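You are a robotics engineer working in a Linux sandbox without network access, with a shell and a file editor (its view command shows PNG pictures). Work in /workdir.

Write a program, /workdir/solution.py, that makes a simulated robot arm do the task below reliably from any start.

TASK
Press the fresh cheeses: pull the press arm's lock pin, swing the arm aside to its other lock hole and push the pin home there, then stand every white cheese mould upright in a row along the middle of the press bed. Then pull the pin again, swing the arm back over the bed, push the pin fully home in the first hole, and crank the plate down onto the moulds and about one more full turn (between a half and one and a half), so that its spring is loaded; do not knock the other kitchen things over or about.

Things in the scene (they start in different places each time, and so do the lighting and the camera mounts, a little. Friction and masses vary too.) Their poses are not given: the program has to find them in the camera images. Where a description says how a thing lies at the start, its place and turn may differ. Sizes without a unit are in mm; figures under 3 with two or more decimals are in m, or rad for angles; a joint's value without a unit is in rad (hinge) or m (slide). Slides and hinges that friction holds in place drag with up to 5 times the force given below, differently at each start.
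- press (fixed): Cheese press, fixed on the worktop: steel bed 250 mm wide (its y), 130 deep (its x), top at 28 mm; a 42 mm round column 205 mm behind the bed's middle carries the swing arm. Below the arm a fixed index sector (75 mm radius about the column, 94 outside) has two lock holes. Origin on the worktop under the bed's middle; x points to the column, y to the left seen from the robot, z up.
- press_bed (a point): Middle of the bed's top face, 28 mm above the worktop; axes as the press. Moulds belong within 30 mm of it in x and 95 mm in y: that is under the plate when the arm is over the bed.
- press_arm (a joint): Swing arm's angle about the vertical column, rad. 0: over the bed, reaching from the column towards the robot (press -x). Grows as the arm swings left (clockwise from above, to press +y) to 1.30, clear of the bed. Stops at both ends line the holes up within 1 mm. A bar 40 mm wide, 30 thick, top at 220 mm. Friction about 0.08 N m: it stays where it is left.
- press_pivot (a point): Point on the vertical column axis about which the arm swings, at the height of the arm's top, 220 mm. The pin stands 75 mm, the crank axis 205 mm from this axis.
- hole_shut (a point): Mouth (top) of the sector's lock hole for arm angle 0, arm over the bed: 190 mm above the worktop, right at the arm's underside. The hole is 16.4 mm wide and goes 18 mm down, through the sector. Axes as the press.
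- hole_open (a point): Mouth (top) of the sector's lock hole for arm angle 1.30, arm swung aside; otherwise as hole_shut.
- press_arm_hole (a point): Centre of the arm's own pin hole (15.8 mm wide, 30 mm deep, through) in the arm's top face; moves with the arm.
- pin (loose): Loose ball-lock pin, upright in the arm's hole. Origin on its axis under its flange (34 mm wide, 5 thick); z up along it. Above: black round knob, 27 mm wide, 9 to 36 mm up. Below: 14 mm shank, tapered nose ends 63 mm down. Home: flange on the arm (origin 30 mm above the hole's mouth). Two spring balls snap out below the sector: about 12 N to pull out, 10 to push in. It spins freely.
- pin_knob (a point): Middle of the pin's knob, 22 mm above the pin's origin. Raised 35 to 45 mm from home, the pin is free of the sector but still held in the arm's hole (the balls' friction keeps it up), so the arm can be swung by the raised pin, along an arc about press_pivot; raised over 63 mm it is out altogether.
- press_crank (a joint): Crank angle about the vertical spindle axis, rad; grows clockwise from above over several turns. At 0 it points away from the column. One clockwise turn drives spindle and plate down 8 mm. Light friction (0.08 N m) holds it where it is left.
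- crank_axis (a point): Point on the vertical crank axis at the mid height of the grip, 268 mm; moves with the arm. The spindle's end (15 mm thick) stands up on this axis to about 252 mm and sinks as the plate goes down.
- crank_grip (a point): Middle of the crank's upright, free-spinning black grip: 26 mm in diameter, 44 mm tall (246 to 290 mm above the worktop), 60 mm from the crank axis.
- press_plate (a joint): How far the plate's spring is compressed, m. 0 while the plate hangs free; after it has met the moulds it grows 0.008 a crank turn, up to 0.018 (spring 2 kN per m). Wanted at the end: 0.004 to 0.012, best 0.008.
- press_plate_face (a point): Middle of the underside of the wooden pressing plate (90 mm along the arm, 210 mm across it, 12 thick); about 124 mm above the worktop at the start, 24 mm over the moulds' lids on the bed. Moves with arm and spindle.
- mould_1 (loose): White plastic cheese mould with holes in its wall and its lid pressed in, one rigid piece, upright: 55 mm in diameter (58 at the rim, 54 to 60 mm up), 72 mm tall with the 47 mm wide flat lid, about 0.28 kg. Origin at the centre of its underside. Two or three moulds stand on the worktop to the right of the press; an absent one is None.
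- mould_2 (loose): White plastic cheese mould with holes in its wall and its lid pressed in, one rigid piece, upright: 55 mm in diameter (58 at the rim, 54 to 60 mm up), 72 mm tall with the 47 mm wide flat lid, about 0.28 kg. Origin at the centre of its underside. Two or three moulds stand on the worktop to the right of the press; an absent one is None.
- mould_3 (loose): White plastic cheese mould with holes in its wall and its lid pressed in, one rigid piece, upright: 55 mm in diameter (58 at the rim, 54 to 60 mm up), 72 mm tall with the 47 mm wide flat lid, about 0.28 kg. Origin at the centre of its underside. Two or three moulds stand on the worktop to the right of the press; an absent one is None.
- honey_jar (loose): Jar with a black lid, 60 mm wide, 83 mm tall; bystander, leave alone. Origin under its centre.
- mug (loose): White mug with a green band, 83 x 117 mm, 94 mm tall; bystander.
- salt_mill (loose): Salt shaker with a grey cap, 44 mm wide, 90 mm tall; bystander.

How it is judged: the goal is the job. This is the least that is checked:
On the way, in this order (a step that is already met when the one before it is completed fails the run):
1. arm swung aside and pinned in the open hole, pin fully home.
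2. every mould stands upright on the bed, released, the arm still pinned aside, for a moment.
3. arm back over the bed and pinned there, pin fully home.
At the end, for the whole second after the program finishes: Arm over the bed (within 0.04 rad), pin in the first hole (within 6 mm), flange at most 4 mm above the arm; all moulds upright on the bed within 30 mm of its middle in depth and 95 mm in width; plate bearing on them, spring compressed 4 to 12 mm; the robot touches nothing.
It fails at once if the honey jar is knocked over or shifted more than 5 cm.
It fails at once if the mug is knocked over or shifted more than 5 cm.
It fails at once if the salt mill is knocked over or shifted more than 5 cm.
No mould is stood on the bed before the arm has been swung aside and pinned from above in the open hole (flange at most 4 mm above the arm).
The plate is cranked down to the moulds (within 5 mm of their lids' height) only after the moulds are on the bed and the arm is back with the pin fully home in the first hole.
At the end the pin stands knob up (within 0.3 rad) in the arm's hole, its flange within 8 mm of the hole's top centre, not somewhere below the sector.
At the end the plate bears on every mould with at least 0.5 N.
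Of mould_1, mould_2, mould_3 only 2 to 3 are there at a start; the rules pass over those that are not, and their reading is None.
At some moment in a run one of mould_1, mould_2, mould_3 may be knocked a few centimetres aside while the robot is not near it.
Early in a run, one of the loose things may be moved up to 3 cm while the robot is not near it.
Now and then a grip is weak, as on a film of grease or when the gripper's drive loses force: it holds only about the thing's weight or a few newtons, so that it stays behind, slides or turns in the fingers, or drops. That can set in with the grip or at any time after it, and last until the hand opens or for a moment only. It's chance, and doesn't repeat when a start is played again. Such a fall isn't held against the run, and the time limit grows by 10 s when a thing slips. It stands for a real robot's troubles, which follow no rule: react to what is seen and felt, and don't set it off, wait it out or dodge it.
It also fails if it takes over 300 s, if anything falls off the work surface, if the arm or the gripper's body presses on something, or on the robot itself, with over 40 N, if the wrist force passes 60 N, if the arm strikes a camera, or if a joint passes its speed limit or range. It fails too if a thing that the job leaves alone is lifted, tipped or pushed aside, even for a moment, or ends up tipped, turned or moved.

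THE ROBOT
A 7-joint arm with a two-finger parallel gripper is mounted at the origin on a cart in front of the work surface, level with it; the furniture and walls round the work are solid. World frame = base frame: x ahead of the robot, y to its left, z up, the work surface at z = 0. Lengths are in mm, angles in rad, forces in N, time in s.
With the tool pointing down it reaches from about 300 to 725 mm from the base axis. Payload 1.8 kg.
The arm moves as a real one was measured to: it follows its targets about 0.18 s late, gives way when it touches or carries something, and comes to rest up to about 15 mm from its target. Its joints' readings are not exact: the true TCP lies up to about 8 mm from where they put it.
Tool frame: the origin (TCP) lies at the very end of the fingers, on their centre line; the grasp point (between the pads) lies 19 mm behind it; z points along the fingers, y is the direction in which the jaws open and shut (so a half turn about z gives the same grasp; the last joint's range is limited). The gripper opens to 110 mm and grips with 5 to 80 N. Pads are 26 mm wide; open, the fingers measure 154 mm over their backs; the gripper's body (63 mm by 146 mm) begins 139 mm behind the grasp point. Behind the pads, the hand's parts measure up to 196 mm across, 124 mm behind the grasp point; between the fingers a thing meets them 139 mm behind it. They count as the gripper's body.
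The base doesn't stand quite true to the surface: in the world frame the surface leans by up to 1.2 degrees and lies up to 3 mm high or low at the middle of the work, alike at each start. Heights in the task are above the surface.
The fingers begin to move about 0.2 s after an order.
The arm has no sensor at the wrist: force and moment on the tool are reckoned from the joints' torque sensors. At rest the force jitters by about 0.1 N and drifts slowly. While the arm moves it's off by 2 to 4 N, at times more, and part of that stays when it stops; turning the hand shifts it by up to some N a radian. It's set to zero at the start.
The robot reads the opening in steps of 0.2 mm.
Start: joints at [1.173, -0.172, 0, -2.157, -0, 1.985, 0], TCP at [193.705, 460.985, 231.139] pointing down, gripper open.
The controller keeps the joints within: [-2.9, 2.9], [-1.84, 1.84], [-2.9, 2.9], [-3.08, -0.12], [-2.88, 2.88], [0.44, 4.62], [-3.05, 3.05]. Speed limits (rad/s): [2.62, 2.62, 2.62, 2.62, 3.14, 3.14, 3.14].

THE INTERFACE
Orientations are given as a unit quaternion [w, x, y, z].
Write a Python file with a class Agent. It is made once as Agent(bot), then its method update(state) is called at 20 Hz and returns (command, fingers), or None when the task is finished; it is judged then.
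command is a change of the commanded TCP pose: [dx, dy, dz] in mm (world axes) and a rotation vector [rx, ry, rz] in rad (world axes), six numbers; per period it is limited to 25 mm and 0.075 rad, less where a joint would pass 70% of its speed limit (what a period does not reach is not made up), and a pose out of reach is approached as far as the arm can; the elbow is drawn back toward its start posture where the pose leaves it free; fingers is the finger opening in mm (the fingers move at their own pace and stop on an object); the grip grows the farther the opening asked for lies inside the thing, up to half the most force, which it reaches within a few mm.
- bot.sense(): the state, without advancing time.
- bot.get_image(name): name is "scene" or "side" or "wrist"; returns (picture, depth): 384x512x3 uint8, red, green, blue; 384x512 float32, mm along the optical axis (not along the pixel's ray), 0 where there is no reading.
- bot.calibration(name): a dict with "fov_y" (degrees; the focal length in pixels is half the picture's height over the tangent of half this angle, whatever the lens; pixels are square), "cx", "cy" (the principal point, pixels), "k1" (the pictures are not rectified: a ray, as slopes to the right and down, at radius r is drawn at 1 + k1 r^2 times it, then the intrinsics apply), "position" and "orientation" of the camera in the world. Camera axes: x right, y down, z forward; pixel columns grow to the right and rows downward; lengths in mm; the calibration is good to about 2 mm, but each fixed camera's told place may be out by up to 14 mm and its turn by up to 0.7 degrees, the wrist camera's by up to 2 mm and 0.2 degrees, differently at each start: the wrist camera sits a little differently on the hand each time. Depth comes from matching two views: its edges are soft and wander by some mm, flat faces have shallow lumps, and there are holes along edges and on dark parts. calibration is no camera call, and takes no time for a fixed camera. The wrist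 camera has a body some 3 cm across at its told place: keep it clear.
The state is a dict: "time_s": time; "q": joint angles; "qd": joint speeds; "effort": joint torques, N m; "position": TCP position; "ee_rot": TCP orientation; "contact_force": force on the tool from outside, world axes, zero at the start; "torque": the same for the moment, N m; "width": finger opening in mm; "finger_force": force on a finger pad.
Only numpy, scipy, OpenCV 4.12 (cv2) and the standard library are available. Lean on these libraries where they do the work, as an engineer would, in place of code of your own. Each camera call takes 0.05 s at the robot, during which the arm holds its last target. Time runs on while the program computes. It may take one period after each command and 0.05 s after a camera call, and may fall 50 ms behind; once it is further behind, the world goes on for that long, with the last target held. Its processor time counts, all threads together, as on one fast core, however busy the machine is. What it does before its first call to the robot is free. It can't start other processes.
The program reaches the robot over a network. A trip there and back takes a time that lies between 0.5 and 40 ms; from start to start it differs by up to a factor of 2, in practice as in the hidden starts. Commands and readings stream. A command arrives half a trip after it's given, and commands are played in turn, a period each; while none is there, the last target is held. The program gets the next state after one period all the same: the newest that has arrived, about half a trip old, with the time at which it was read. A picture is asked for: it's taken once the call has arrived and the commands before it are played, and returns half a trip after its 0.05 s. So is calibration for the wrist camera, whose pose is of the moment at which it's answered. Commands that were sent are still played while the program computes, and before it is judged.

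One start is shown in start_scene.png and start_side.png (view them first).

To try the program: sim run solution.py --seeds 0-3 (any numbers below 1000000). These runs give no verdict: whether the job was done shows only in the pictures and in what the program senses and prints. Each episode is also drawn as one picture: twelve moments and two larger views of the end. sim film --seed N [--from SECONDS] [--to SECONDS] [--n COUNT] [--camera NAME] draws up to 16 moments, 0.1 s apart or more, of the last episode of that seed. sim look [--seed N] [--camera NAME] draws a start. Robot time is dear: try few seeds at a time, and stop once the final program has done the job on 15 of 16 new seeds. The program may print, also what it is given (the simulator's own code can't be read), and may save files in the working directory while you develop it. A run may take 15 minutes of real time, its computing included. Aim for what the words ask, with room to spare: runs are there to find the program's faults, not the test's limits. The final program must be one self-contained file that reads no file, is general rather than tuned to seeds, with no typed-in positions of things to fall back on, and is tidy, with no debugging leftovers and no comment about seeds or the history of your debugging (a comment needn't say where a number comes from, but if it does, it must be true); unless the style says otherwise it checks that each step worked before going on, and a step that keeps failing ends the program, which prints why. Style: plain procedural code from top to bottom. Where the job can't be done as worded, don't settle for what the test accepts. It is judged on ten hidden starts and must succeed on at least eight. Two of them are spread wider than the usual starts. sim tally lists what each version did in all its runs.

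View /workdir/start_scene.png

View /workdir/start_side.png

```bash
cd /workdir; ls -la; sim --help; sim run --help; sim look --help; sim film --help; nproc; python3 -c "import matplotlib; print(1)"
```

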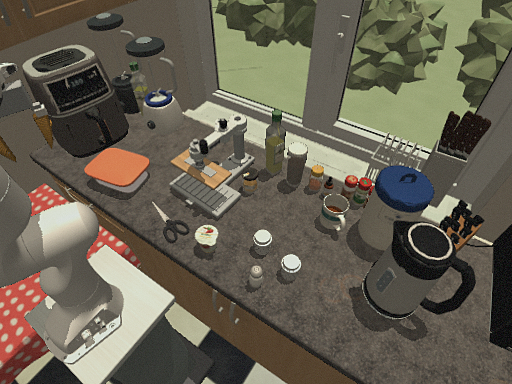

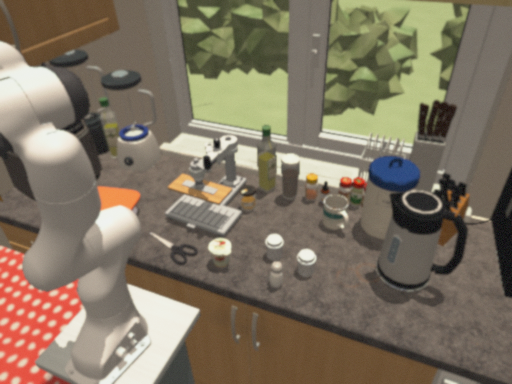

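```text
total 700
drwxr-xr-x  3 agent agent   4096 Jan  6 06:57 .
drwxr-xr-x 23 root  root    4096 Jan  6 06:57 ..
drwxr-xr-x  2 agent agent   4096 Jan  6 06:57 pics
-rw-r--r--  1 agent agent 387502 Jan  1  1970 start_scene.png
-rw-r--r--  1 agent agent 311499 Jan  1  1970 start_side.png
usage: sim [-h] {run,look,film,tally} ...

positional arguments:
  {run,look,film,tally}

options:
  -h, --help            show this help message and exit
usage: sim run [-h] [--seeds SEEDS] [--film] program

positional arguments:
  program

options:
  -h, --help     show this help message and exit
  --seeds SEEDS
  --film
usage: sim look [-h] [--seed SEED] [--camera CAMERA]

options:
  -h, --help       show this help message and exit
  --seed SEED
  --camera CAMERA
usage: sim film [-h] [--seed SEED] [--from START] [--to STOP] [--n N]
                [--camera CAMERA]

options:
  -h, --help       show this help message and exit
  --seed SEED
  --from START
  --to STOP
  --n N
  --camera CAMERA
4
Traceback (most recent call last):
  File "<string>", line 1, in <module>
    import matplotlib; print(1)
    ^^^^^^^^^^^^^^^^^
ModuleNotFoundError: No module named 'matplotlib'
```

```bash
cd /workdir; for s in 0 1 2 3; do sim look --seed $s; done; sim look --seed 0 --camera wrist; ls pics
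cat > probe0.py <<'E'
import numpy as np, pickle, time
class Agent:
    def __init__(s,bot):
        s.bot=bot
    def update(s,st):
        d={'st':st}
        for n in ('scene','side','wrist'):
            d[n]=(s.bot.get_image(n),s.bot.calibration(n))
            print(n,d[n][1])
        print(st)
        import os
        i=0
        while os.path.exists(f'/workdir/data/p0_{i}.pkl'): i+=1
        pickle.dump(d,open(f'/workdir/data/p0_{i}.pkl','wb'))
        return None
E
mkdir -p data; sim run probe0.py --seeds 0-5; ls data
```

```text
picture: /workdir/pics/look_1.png
picture: /workdir/pics/look_2.png
picture: /workdir/pics/look_3.png
picture: /workdir/pics/look_4.png
picture: /workdir/pics/look_5.png
look_1.png
look_2.png
look_3.png
look_4.png
look_5.png
seed 0: ran (1.48 s)
  peaks (forces smoothed over 0.04 s; joint_speed as a share of its limit): {'wrist_N': 0.06, 'joint_speed': 0.0}
  printed:
    scene {'fov_y': 65.22150104514982, 'cx': 255.57954266247597, 'cy': 183.75400229478933, 'k1': -0.0666512160458616, 'position': array([-6.64524716e-01, -5.82940318e+02,  8.12332241e+02]), 'orientation': array([-0.3386195 ,  0.82695454, -0.41980649,  0.15888842])}
    side {'fov_y': 50.66036802909686, 'cx': 259.44384105763464, 'cy': 188.35012895007483, 'k1': 0.009702913017363247, 'position': array([-481.79770394, -633.87013337,  937.79693261]), 'orientation': array([-0.38345721,  0.74235132, -0.49304035,  0.24245886])}
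    wrist {'fov_y': 64.7067100457436, 'cx': 254.9791220248217, 'cy': 188.316582907436, 'k1': -0.0577007872699741, 'position': array([206.83143544, 528.15251741, 452.58168129]), 'orientation': array([ 0.09902646,  0.97530946, -0.19630755, -0.0207018 ])}
    {'time_s': 0.0, 'q': array([ 1.17299853e+00, -1.72595397e-01, -1.11141689e-04, -2.15582958e+00,
            1.30267669e-07,  1.98485875e+00,  2.40608143e-06]), 'qd': array([-1.26849034e-03, -2.04860221e-04, -1.18964408e-03,  3.25275177e-04,
            6.19663670e-04,  1.48481590e-03,  5.28707665e-05]), 'effort': array([  0.33135681, -26.76659844,   0.28618615,  24.88250912,
             0.76537964,   2.5736113 ,   0.2083655 ]), 'position': array([193.91367887, 461.34336647, 231.97493002]), 'ee_rot': array([-4.57519650e-04,  8.32913962e-01,  5.53401908e-01,  6.71246609e-04]), 'contact_force': array([0., 0., 0.]), 'torque': array([-0.00266024, -0.00172074, -0.00400142]), 'finger_force': 0.0, 'width': 110.504}
seed 1: ran (1.48 s)
  peaks (forces smoothed over 0.04 s; joint_speed as a share of its limit): {'wrist_N': 0.06, 'joint_speed': 0.0}
  printed:
    scene {'fov_y': 65.22150104514982, 'cx': 255.57954266247597, 'cy': 183.75400229478933, 'k1': -0.0666512160458616, 'position': array([  19.03755778, -562.2177182 ,  807.6280883 ]), 'orientation': array([-0.34128633,  0.8294483 , -0.40821378,  0.17000199])}
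    side {'fov_y': 50.66036802909686, 'cx': 259.44384105763464, 'cy': 188.35012895007483, 'k1': 0.009702913017363247, 'position': array([-464.34322698, -629.71506215,  962.21649418]), 'orientation': array([-0.36761963,  0.74988422, -0.4943142 ,  0.2412114 ])}
    wrist {'fov_y': 64.7067100457436, 'cx': 254.9791220248217, 'cy': 188.316582907436, 'k1': -0.0577007872699741, 'position': array([206.83002048, 528.15340242, 452.57961745]), 'orientation': array([ 0.09902646,  0.97530946, -0.19630755, -0.0207018 ])}
    {'time_s': 0.0, 'q': array([ 1.17299998e+00, -1.72594071e-01, -1.13158239e-04, -2.15583102e+00,
            5.38739813e-07,  1.98486258e+00, -4.52007594e-07]), 'qd': array([-0.00109592,  0.00023341,  0.00106191,  0.00134621,  0.0007678 ,
            0.00058903,  0.00039097]), 'effort': array([  0.33709826, -26.72387666,   0.30672407,  24.93336464,
             0.80343568,   2.59001947,   0.20769659]), 'position': array([193.91401552, 461.34385829, 231.97392415]), 'ee_rot': array([-4.58111817e-04,  8.32913366e-01,  5.53402804e-01,  6.71489605e-04]), 'contact_force': array([0., 0., 0.]), 'torque': array([ 0.00394864, -0.00903432,  0.00267289]), 'finger_force': 0.0, 'width': 110.504}
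seed 2: ran (1.48 s)
  peaks (forces smoothed over 0.04 s; joint_speed as a share of its limit): {'wrist_N': 0.06, 'joint_speed': 0.0}
  printed:
    scene {'fov_y': 65.22150104514982, 'cx': 255.57954266247597, 'cy': 183.75400229478933, 'k1': -0.0666512160458616, 'position': array([  -7.90185362, -576.79457704,  812.8893972 ]), 'orientation': array([-0.33565201,  0.832382  , -0.40790412,  0.16760714])}
    side {'fov_y': 50.66036802909686, 'cx': 259.44384105763464, 'cy': 188.35012895007483, 'k1': 0.009702913017363247, 'position': array([-457.00116597, -629.83863035,  958.82422417]), 'orientation': array([-0.39049705,  0.74656937, -0.48107344,  0.24231091])}
    wrist {'fov_y': 64.7067100457436, 'cx': 254.9791220248217, 'cy': 188.316582907436, 'k1': -0.0577007872699741, 'position': array([206.8282098 , 528.15630522, 452.57690365]), 'orientation': array([ 0.09902646,  0.97530946, -0.19630755, -0.0207018 ])}
    {'time_s': 0.0, 'q': array([ 1.17300193e+00, -1.72594022e-01, -1.12228242e-04, -2.15582972e+00,
           -1.03445390e-06,  1.98486374e+00,  5.11652877e-07]), 'qd': array([ 6.47306489e-04,  7.04272914e-04,  4.94955889e-04, -5.35079979e-04,
            6.22117728e-04, -1.31320432e-05,  2.61745967e-05]), 'effort': array([  0.33058609, -26.76309041,   0.24287297,  24.88204312,
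             0.77708373,   2.57651077,   0.16215513]), 'position': array([193.91349107, 461.34511492, 231.97461971]), 'ee_rot': array([-4.58114826e-04,  8.32912665e-01,  5.53403858e-01,  6.72937358e-04]), 'contact_force': array([0., 0., 0.]), 'torque': array([ 0.00099445,  0.00518812, -0.00282565]), 'finger_force': 0.0, 'width': 110.504}
seed 3: ran (1.47 s)
  peaks (forces smoothed over 0.04 s; joint_speed as a share of its limit): {'wrist_N': 0.06, 'joint_speed': 0.0}
  printed:
    scene {'fov_y': 65.22150104514982, 'cx': 255.57954266247597, 'cy': 183.75400229478933, 'k1': -0.0666512160458616, 'position': array([   4.18293098, -563.31270254,  817.91040138]), 'orientation': array([-0.33652584,  0.84303201, -0.3829197 ,  0.17152229])}
    side {'fov_y': 50.66036802909686, 'cx': 259.44384105763464, 'cy': 188.35012895007483, 'k1': 0.009702913017363247, 'position': array([-482.63334702, -628.72276389,  956.54749971]), 'orientation': array([-0.37423588,  0.76035456, -0.46558898,  0.25502031])}
    wrist {'fov_y': 64.7067100457436, 'cx': 254.9791220248217, 'cy': 188.316582907436, 'k1': -0.0577007872699741, 'position': array([206.83068185, 528.15414701, 452.58052214]), 'orientation': array([ 0.09902646,  0.97530946, -0.19630755, -0.0207018 ])}
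    {'time_s': 0.0, 'q': array([ 1.17300052e+00, -1.72594282e-01, -1.13672480e-04, -2.15582988e+00,
            2.48487816e-06,  1.98486182e+00,  9.67612142e-07]), 'qd': array([ 3.12925516e-05,  9.37186505e-04, -4.45169182e-04, -2.60307509e-04,
            5.03658706e-05, -1.02481930e-03, -1.27724022e-04]), 'effort': array([  0.37395985, -26.74484673,   0.26517755,  24.84302733,
             0.77597305,   2.60130757,   0.21661282]), 'position': array([193.91357545, 461.3443061 , 231.9745019 ]), 'ee_rot': array([-4.59054304e-04,  8.32913965e-01,  5.53401903e-01,  6.71216916e-04]), 'contact_force': array([0., 0., 0.]), 'torque': array([-0.002628  , -0.00365339, -0.00558666]), 'finger_force': 0.0, 'width': 110.504}
seed 4: ran (1.48 s)
  peaks (forces smoothed over 0.04 s; joint_speed as a share of its limit): {'wrist_N': 0.06, 'joint_speed': 0.0}
  printed:
    scene {'fov_y': 65.22150104514982, 'cx': 255.57954266247597, 'cy': 183.75400229478933, 'k1': -0.0666512160458616, 'position': array([   9.55098805, -554.93160412,  836.30831479]), 'orientation': array([-0.32200575,  0.83529101, -0.41384875,  0.16531918])}
    side {'fov_y': 50.66036802909686, 'cx': 259.44384105763464, 'cy': 188.35012895007483, 'k1': 0.009702913017363247, 'position': array([-475.70590955, -631.19922369,  962.83743542]), 'orientation': array([-0.37539356,  0.75122633, -0.48071242,  0.25229794])}
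    wrist {'fov_y': 64.7067100457436, 'cx': 254.9791220248217, 'cy': 188.316582907436, 'k1': -0.0577007872699741, 'position': array([206.82977926, 528.15267986, 452.57948036]), 'orientation': array([ 0.09902645,  0.9753095 , -0.19630737, -0.02070178])}
    {'time_s': 0.0, 'q': array([ 1.17300032e+00, -1.72594011e-01, -1.12636563e-04, -2.15582872e+00,
            8.40371022e-07,  1.98486172e+00, -2.17025057e-06]), 'qd': array([-0.00042957, -0.00024017, -0.00075407,  0.0006036 ,  0.00050298,
           -0.00054316, -0.00013078]), 'effort': array([  0.34591755, -26.79766536,   0.24956562,  24.8898778 ,
             0.75653837,   2.63275314,   0.15180578]), 'position': array([193.91381233, 461.34467595, 231.97490619]), 'ee_rot': array([-4.58570619e-04,  8.32912687e-01,  5.53403825e-01,  6.72012142e-04]), 'contact_force': array([0., 0., 0.]), 'torque': array([ 0.01037677, -0.00745303,  0.01114346]), 'finger_force': 0.0, 'width': 110.504}
seed 5: ran (1.48 s)
  peaks (forces smoothed over 0.04 s; joint_speed as a share of its limit): {'wrist_N': 0.06, 'joint_speed': 0.0}
  printed:
    scene {'fov_y': 65.22150104514982, 'cx': 255.57954266247597, 'cy': 183.75400229478933, 'k1': -0.0666512160458616, 'position': array([  10.08441984, -550.22309356,  810.43265711]), 'orientation': array([-0.34573518,  0.82193987, -0.41724181,  0.1754745 ])}
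    side {'fov_y': 50.66036802909686, 'cx': 259.44384105763464, 'cy': 188.35012895007483, 'k1': 0.009702913017363247, 'position': array([-457.64946375, -640.69131515,  952.62927755]), 'orientation': array([-0.38647996,  0.75407968, -0.47652814,  0.23434591])}
    wrist {'fov_y': 64.7067100457436, 'cx': 254.9791220248217, 'cy': 188.316582907436, 'k1': -0.0577007872699741, 'position': array([206.82916714, 528.15591913, 452.57827984]), 'orientation': array([ 0.09902646,  0.97530946, -0.19630755, -0.0207018 ])}
    {'time_s': 0.0, 'q': array([ 1.17300063e+00, -1.72595544e-01, -1.13012549e-04, -2.15583209e+00,
            1.11505832e-06,  1.98485990e+00, -2.60820627e-06]), 'qd': array([-0.00066719, -0.00076221,  0.00014659,  0.00030688,  0.00057055,
           -0.00179519, -0.00081501]), 'effort': array([  0.36373671, -26.80804176,   0.28872082,  24.82336274,
             0.74882912,   2.56590088,   0.22579962]), 'position': array([193.91302029, 461.34293413, 231.97391968]), 'ee_rot': array([-4.57692716e-04,  8.32912614e-01,  5.53403938e-01,  6.70405410e-04]), 'contact_force': array([0., 0., 0.]), 'torque': array([-0.00087696,  0.00234733,  0.0037628 ]), 'finger_force': 0.0, 'width': 110.504}
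6 run
p0_0.pkl
p0_1.pkl
p0_2.pkl
p0_3.pkl
p0_4.pkl
p0_5.pkl
```

```bash
cd /workdir; cat > util.py <<'E'
import numpy as np, cv2, pickle
from scipy.spatial.transform import Rotation as Rot
def R(q): return Rot.from_quat([q[1],q[2],q[3],q[0]]).as_matrix()
def cloud(depth,c):
    f=192/np.tan(np.radians(c['fov_y'])/2)
    u,v=np.meshgrid(np.arange(512),np.arange(384))
    x=(u-c['cx'])/f;y=(v-c['cy'])/f
    a,b=x.copy(),y.copy()
    for _ in range(8):
        s=1+c['k1']*(a*a+b*b);a=x/s;b=y/s
    P=np.stack([a*depth,b*depth,depth],-1)
    return P@R(c['orientation']).T+c['position']
def top(P,rgb,ok,x0=150,x1=950,y0=-550,y1=600,res=2,zmax=320):
    p=P[ok];c=rgb[ok]
    m=(p[:,0]>x0)&(p[:,0]<x1)&(p[:,1]>y0)&(p[:,1]<y1)&(p[:,2]<zmax)&(p[:,2]>-20)
    p=p[m];c=c[m];o=np.argsort(p[:,2]);p=p[o];c=c[o]
    H=np.zeros((int((x1-x0)/res)+2,int((y1-y0)/res)+2),np.float32);C=np.zeros(H.shape+(3,),np.uint8)
    i=((x1-p[:,0])/res).astype(int);j=((y1-p[:,1])/res).astype(int)
    H[i,j]=p[:,2]+20;C[i,j]=c
    return cv2.applyColorMap((H/(zmax+20)*255).astype(np.uint8),cv2.COLORMAP_TURBO),C[...,::-1]
E
cat > v0.py <<'E'
from util import *
ims=[];tops=[]
for i in range(6):
    d=pickle.load(open(f'data/p0_{i}.pkl','rb'))
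    (rgb,dep),c=d['scene']
    ims.append(cv2.resize(rgb[60:330,60:420,::-1],None,fx=1.8,fy=1.8,interpolation=cv2.INTER_CUBIC))
    h,cc=top(cloud(dep,c),rgb,dep>0,res=3)
    tops.append(cv2.resize(h,None,fx=1.6,fy=1.6))
cv2.imwrite('pics/a.png',np.vstack([np.hstack(ims[:3]),np.hstack(ims[3:])]))
cv2.imwrite('pics/b.png',np.vstack([np.hstack(tops[:3]),np.hstack(tops[3:])]))
E
python3 v0.py
```

View /workdir/pics/a.png

View /workdir/pics/b.png

View /workdir/pics/look_5.png

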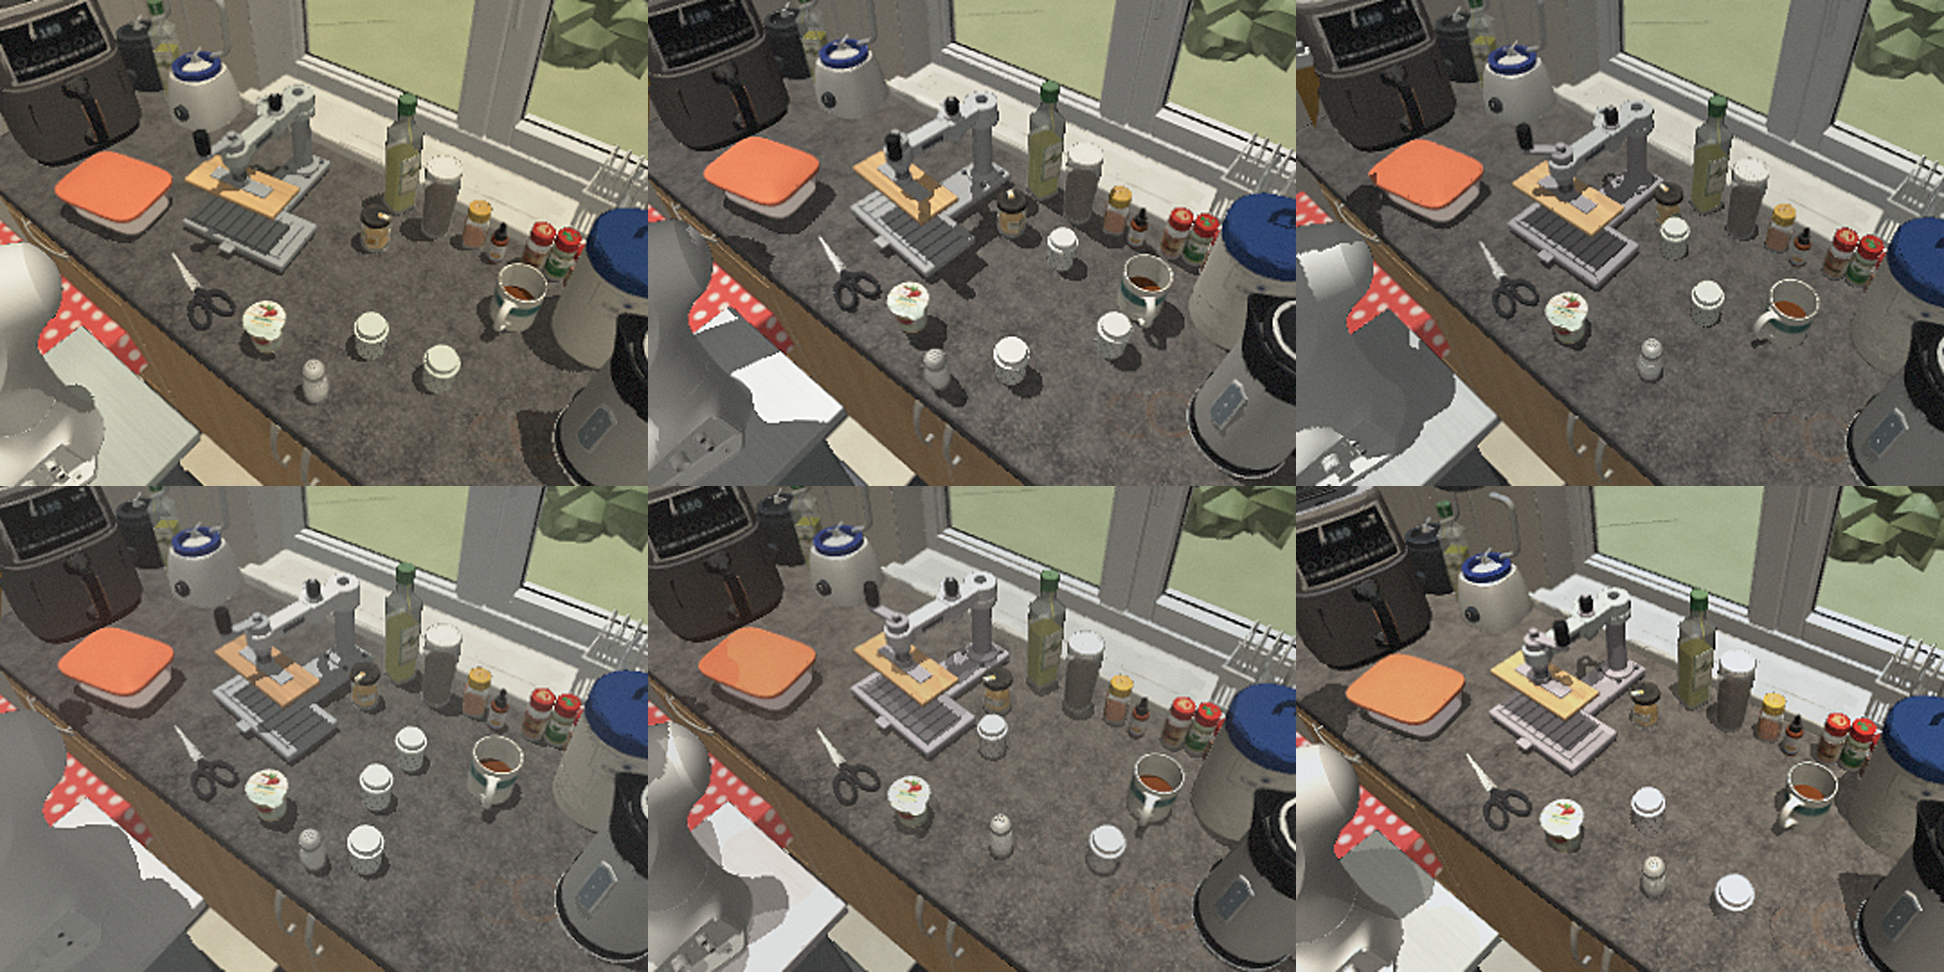

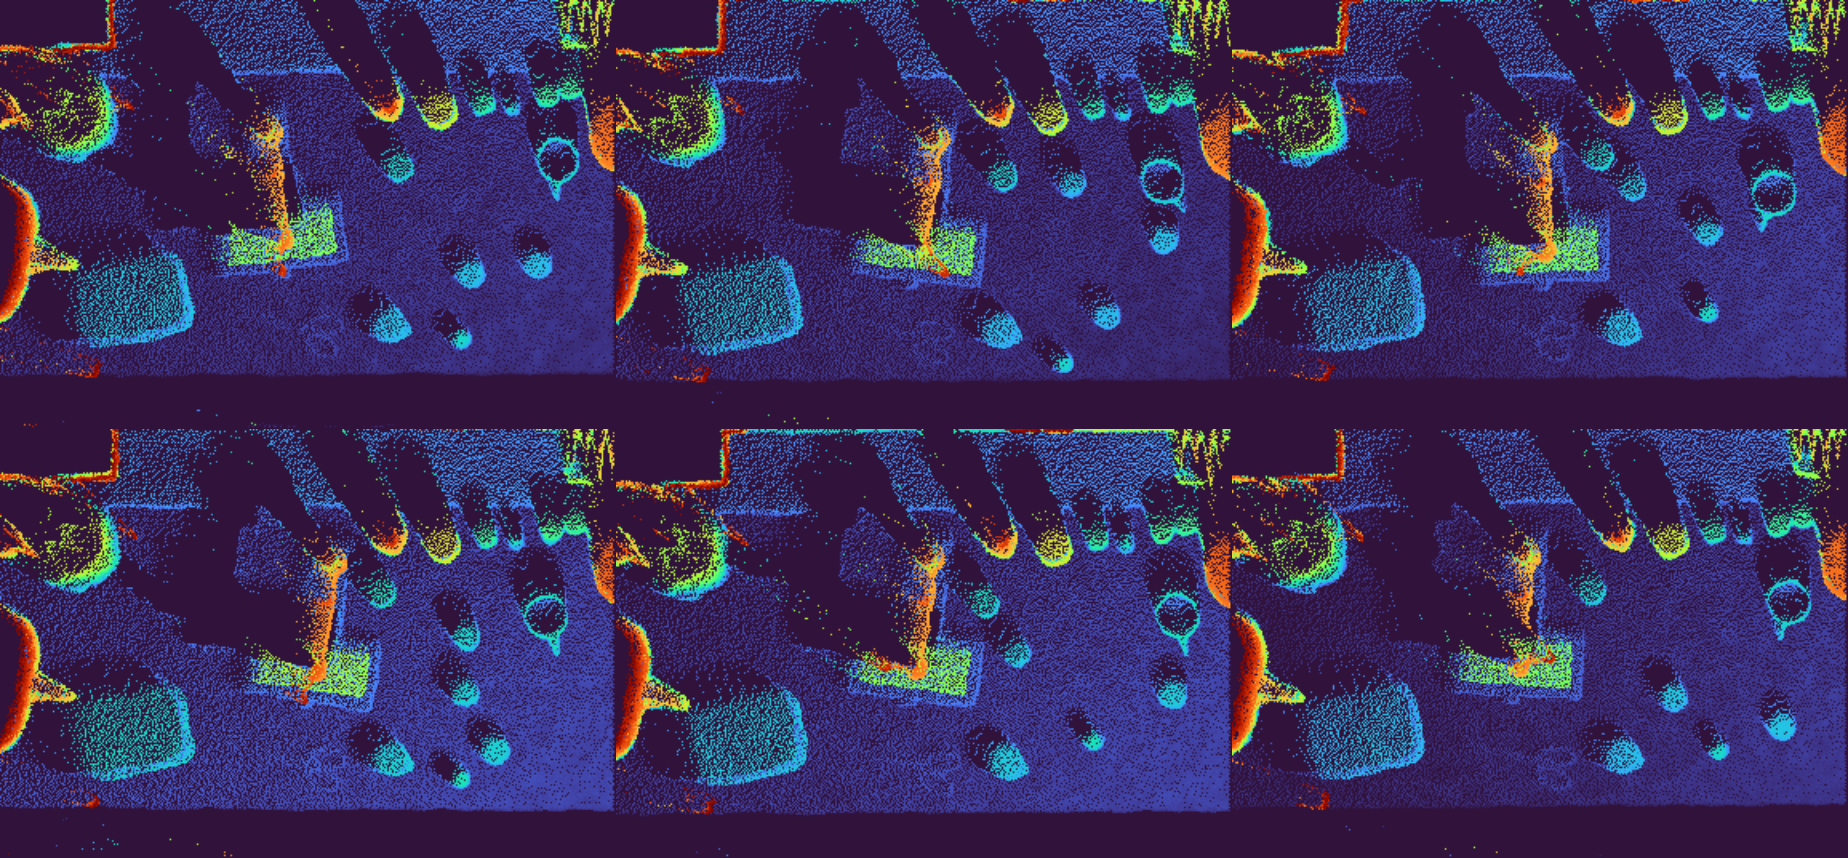

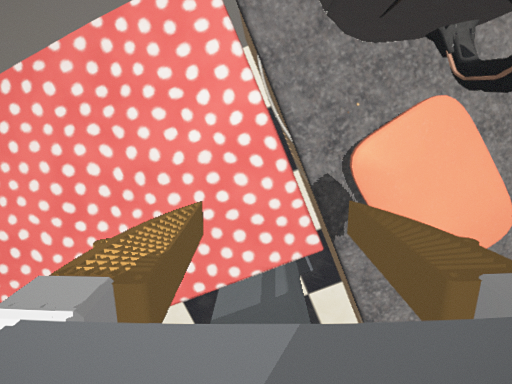

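```bash
cd /workdir; cat > probe1.py <<'E'
import numpy as np, pickle, os, cv2, sys
sys.path.insert(0,'/workdir')
from util import *
def down(yaw): 
    c,s=np.cos(yaw),np.sin(yaw); return np.array([[c,s,0],[s,-c,0],[0,0,-1.]])
class Agent:
    def __init__(s,bot):
        s.bot=bot; s.g=s.run(); s.log=[]; s.shots=[]; s.f=110; s.p=None
    def update(s,st):
        s.st=st
        if s.p is None: s.p=st['position'].copy(); s.R=R(st['ee_rot'])
        s.log.append((st,s.p.copy(),s.R.copy()))
        try: return next(s.g)
        except StopIteration:
            i=0
            while os.path.exists(f'/workdir/data/p1_{i}.pkl'): i+=1
            pickle.dump((s.log,s.shots),open(f'/workdir/data/p1_{i}.pkl','wb'))
    def move(s,p,Rg,v=250,wait=20):
        p=np.array(p,float); p0=s.p.copy(); rv=Rot.from_matrix(Rg@s.R.T).as_rotvec()
        n=int(max(np.linalg.norm(p-p0)/v,np.linalg.norm(rv)/0.7,0.4)*1.5*20)
        k=np.linspace(0,1,n+1); k=k*k*(3-2*k)
        for d in np.diff(k):
            s.p=s.p+d*(p-p0); s.R=Rot.from_rotvec(d*rv).as_matrix()@s.R
            yield np.r_[d*(p-p0),d*rv],s.f
        for _ in range(wait): yield np.zeros(6),s.f
        print(np.round(s.p),'err',np.round(s.st['position']-s.p,1),np.round(Rot.from_matrix(R(s.st['ee_rot'])@s.R.T).as_rotvec(),3),'F',np.round(s.st['contact_force'],1),np.round(s.st['q'],2))
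    def shot(s,n='wrist'):
        s.shots.append((n,s.bot.get_image(n),s.bot.calibration(n),s.st))
    def run(s):
        s.shot('scene'); s.shot('side')
        _,(rgb,dep),c,_=s.shots[0]
        P=cloud(dep,c); r,g,b=rgb.astype(float).transpose(2,0,1)
        m=(P[...,2]>110)&(P[...,2]<160)&(r>b*1.4)&(g>b*1.15)&(r>g)&(P[...,0]>300)&(P[...,0]<650)&(abs(P[...,1])<300)
        ctr=np.median(P[m],0); print(ctr,m.sum())
        x,y=ctr[:2]
        yield from s.move([230,440,380],s.R,wait=0)
        yield from s.move([x+30,y,370],down(0)); s.shot()
        yield from s.move([x+100,y,330],down(0)); s.shot()
        yield from s.move([x-20,y,330],down(0)); s.shot()
        s.f=50
        yield from s.move([x+60,y,330],down(0)); s.shot()
        s.f=0
        yield from s.move([x+20,y,330],down(-1.57)); s.shot();s.shot('scene'); s.shot('side')
        s.f=110
        yield from s.move([480,-250,330],down(-0.5)); s.shot()
        yield from s.move([480,-250,180],down(-0.5)); s.shot()
E
sim run probe1.py --seeds 1
cat > v1.py <<'E'
from util import *
import sys
log,shots=pickle.load(open(sys.argv[1],'rb'))
ims=[];
for n,(rgb,dep),c,st in shots:
    if n!='wrist': continue
    P=cloud(dep,c); h=cv2.applyColorMap(np.clip((P[...,2]+20)/340*255,0,255).astype(np.uint8),cv2.COLORMAP_TURBO); h[dep==0]=0
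    ims.append(np.vstack([rgb[...,::-1],h]))
    Rt=R(st['ee_rot']); print(Rt.T@(c['position']-st['position']))
while len(ims)%4: ims.append(ims[0]*0)
cv2.imwrite('pics/a.png',np.vstack([np.hstack(ims[i:i+4]) for i in range(0,len(ims),4)]))
E
python3 v1.py data/p1_0.pkl
```

View /workdir/pics/a.png

```text
seed 1: ran (21.26 s)
  peaks (forces smoothed over 0.04 s; joint_speed as a share of its limit): {'wrist_N': 1.78, 'joint_speed': 0.34}
  printed:
    [487.29695888  49.53585484 136.28407922] 748
    [230. 440. 380.] err [ -7.8   3.6 -20.4] [ 0.016  0.001 -0.028] F [ 0.8 -0.5  1.1] [ 1.14 -0.22 -0.04 -1.88 -0.    1.68 -0.04]
    [517.  50. 370.] err [-4.7 -5.  -3.2] [-0.016 -0.002  0.013] F [-4.1  1.4 -1.5] [ 0.36 -0.14 -0.24 -1.77 -0.05  1.63  0.11]
    [587.  50. 330.] err [-2.  -3.3 -3.9] [-0.02  -0.003 -0.022] F [-4.1  1.7 -0.9] [ 0.24  0.08 -0.15 -1.62 -0.01  1.7   0.11]
    [467.  50. 330.] err [1.2 2.9 1.4] [0.01  0.015 0.01 ] F [-1.2 -0.2  2.3] [ 0.19 -0.27 -0.07 -1.99 -0.01  1.71  0.11]
    [547.  50. 330.] err [-0.6  0.  -4.1] [-0.004 -0.009 -0.012] F [-2.8  1.6  0.8] [ 0.15 -0.05 -0.06 -1.78 -0.01  1.74  0.11]
    [507.  50. 330.] err [ 7.  -2.8 -0.7] [-0.01   0.006  0.016] F [-2.   6.2 -0.7] [ 0.08 -0.14  0.01 -1.87 -0.01  1.72  1.65]
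    [ 480. -250.  330.] err [-4.7  4.  -2.3] [-0.005  0.002 -0.023] F [-3.4  4.2  0.4] [-0.26 -0.09 -0.21 -1.82 -0.02  1.73  0.06]
    [ 480. -250.  180.] err [-0.4 -2.7 -1.8] [-0.013  0.022 -0.02 ] F [-2.6  0.4 -0.1] [-0.36  0.01 -0.11 -2.09 -0.02  2.08  0.06]
seed 1 drawn, picture: /workdir/pics/film_7_1.png
1 run
[  66.95981074  -13.9929741  -220.48081719]
[  66.9601218   -13.9984605  -220.47079868]
[  66.95092605  -13.96313525 -220.51078979]
[  66.9519645   -13.98075477 -220.49779285]
[  66.95229283  -13.98404173 -220.4968108 ]
[  66.95316579  -13.98111096 -220.49317638]
[  66.95414434  -13.98207736 -220.49523325]
```

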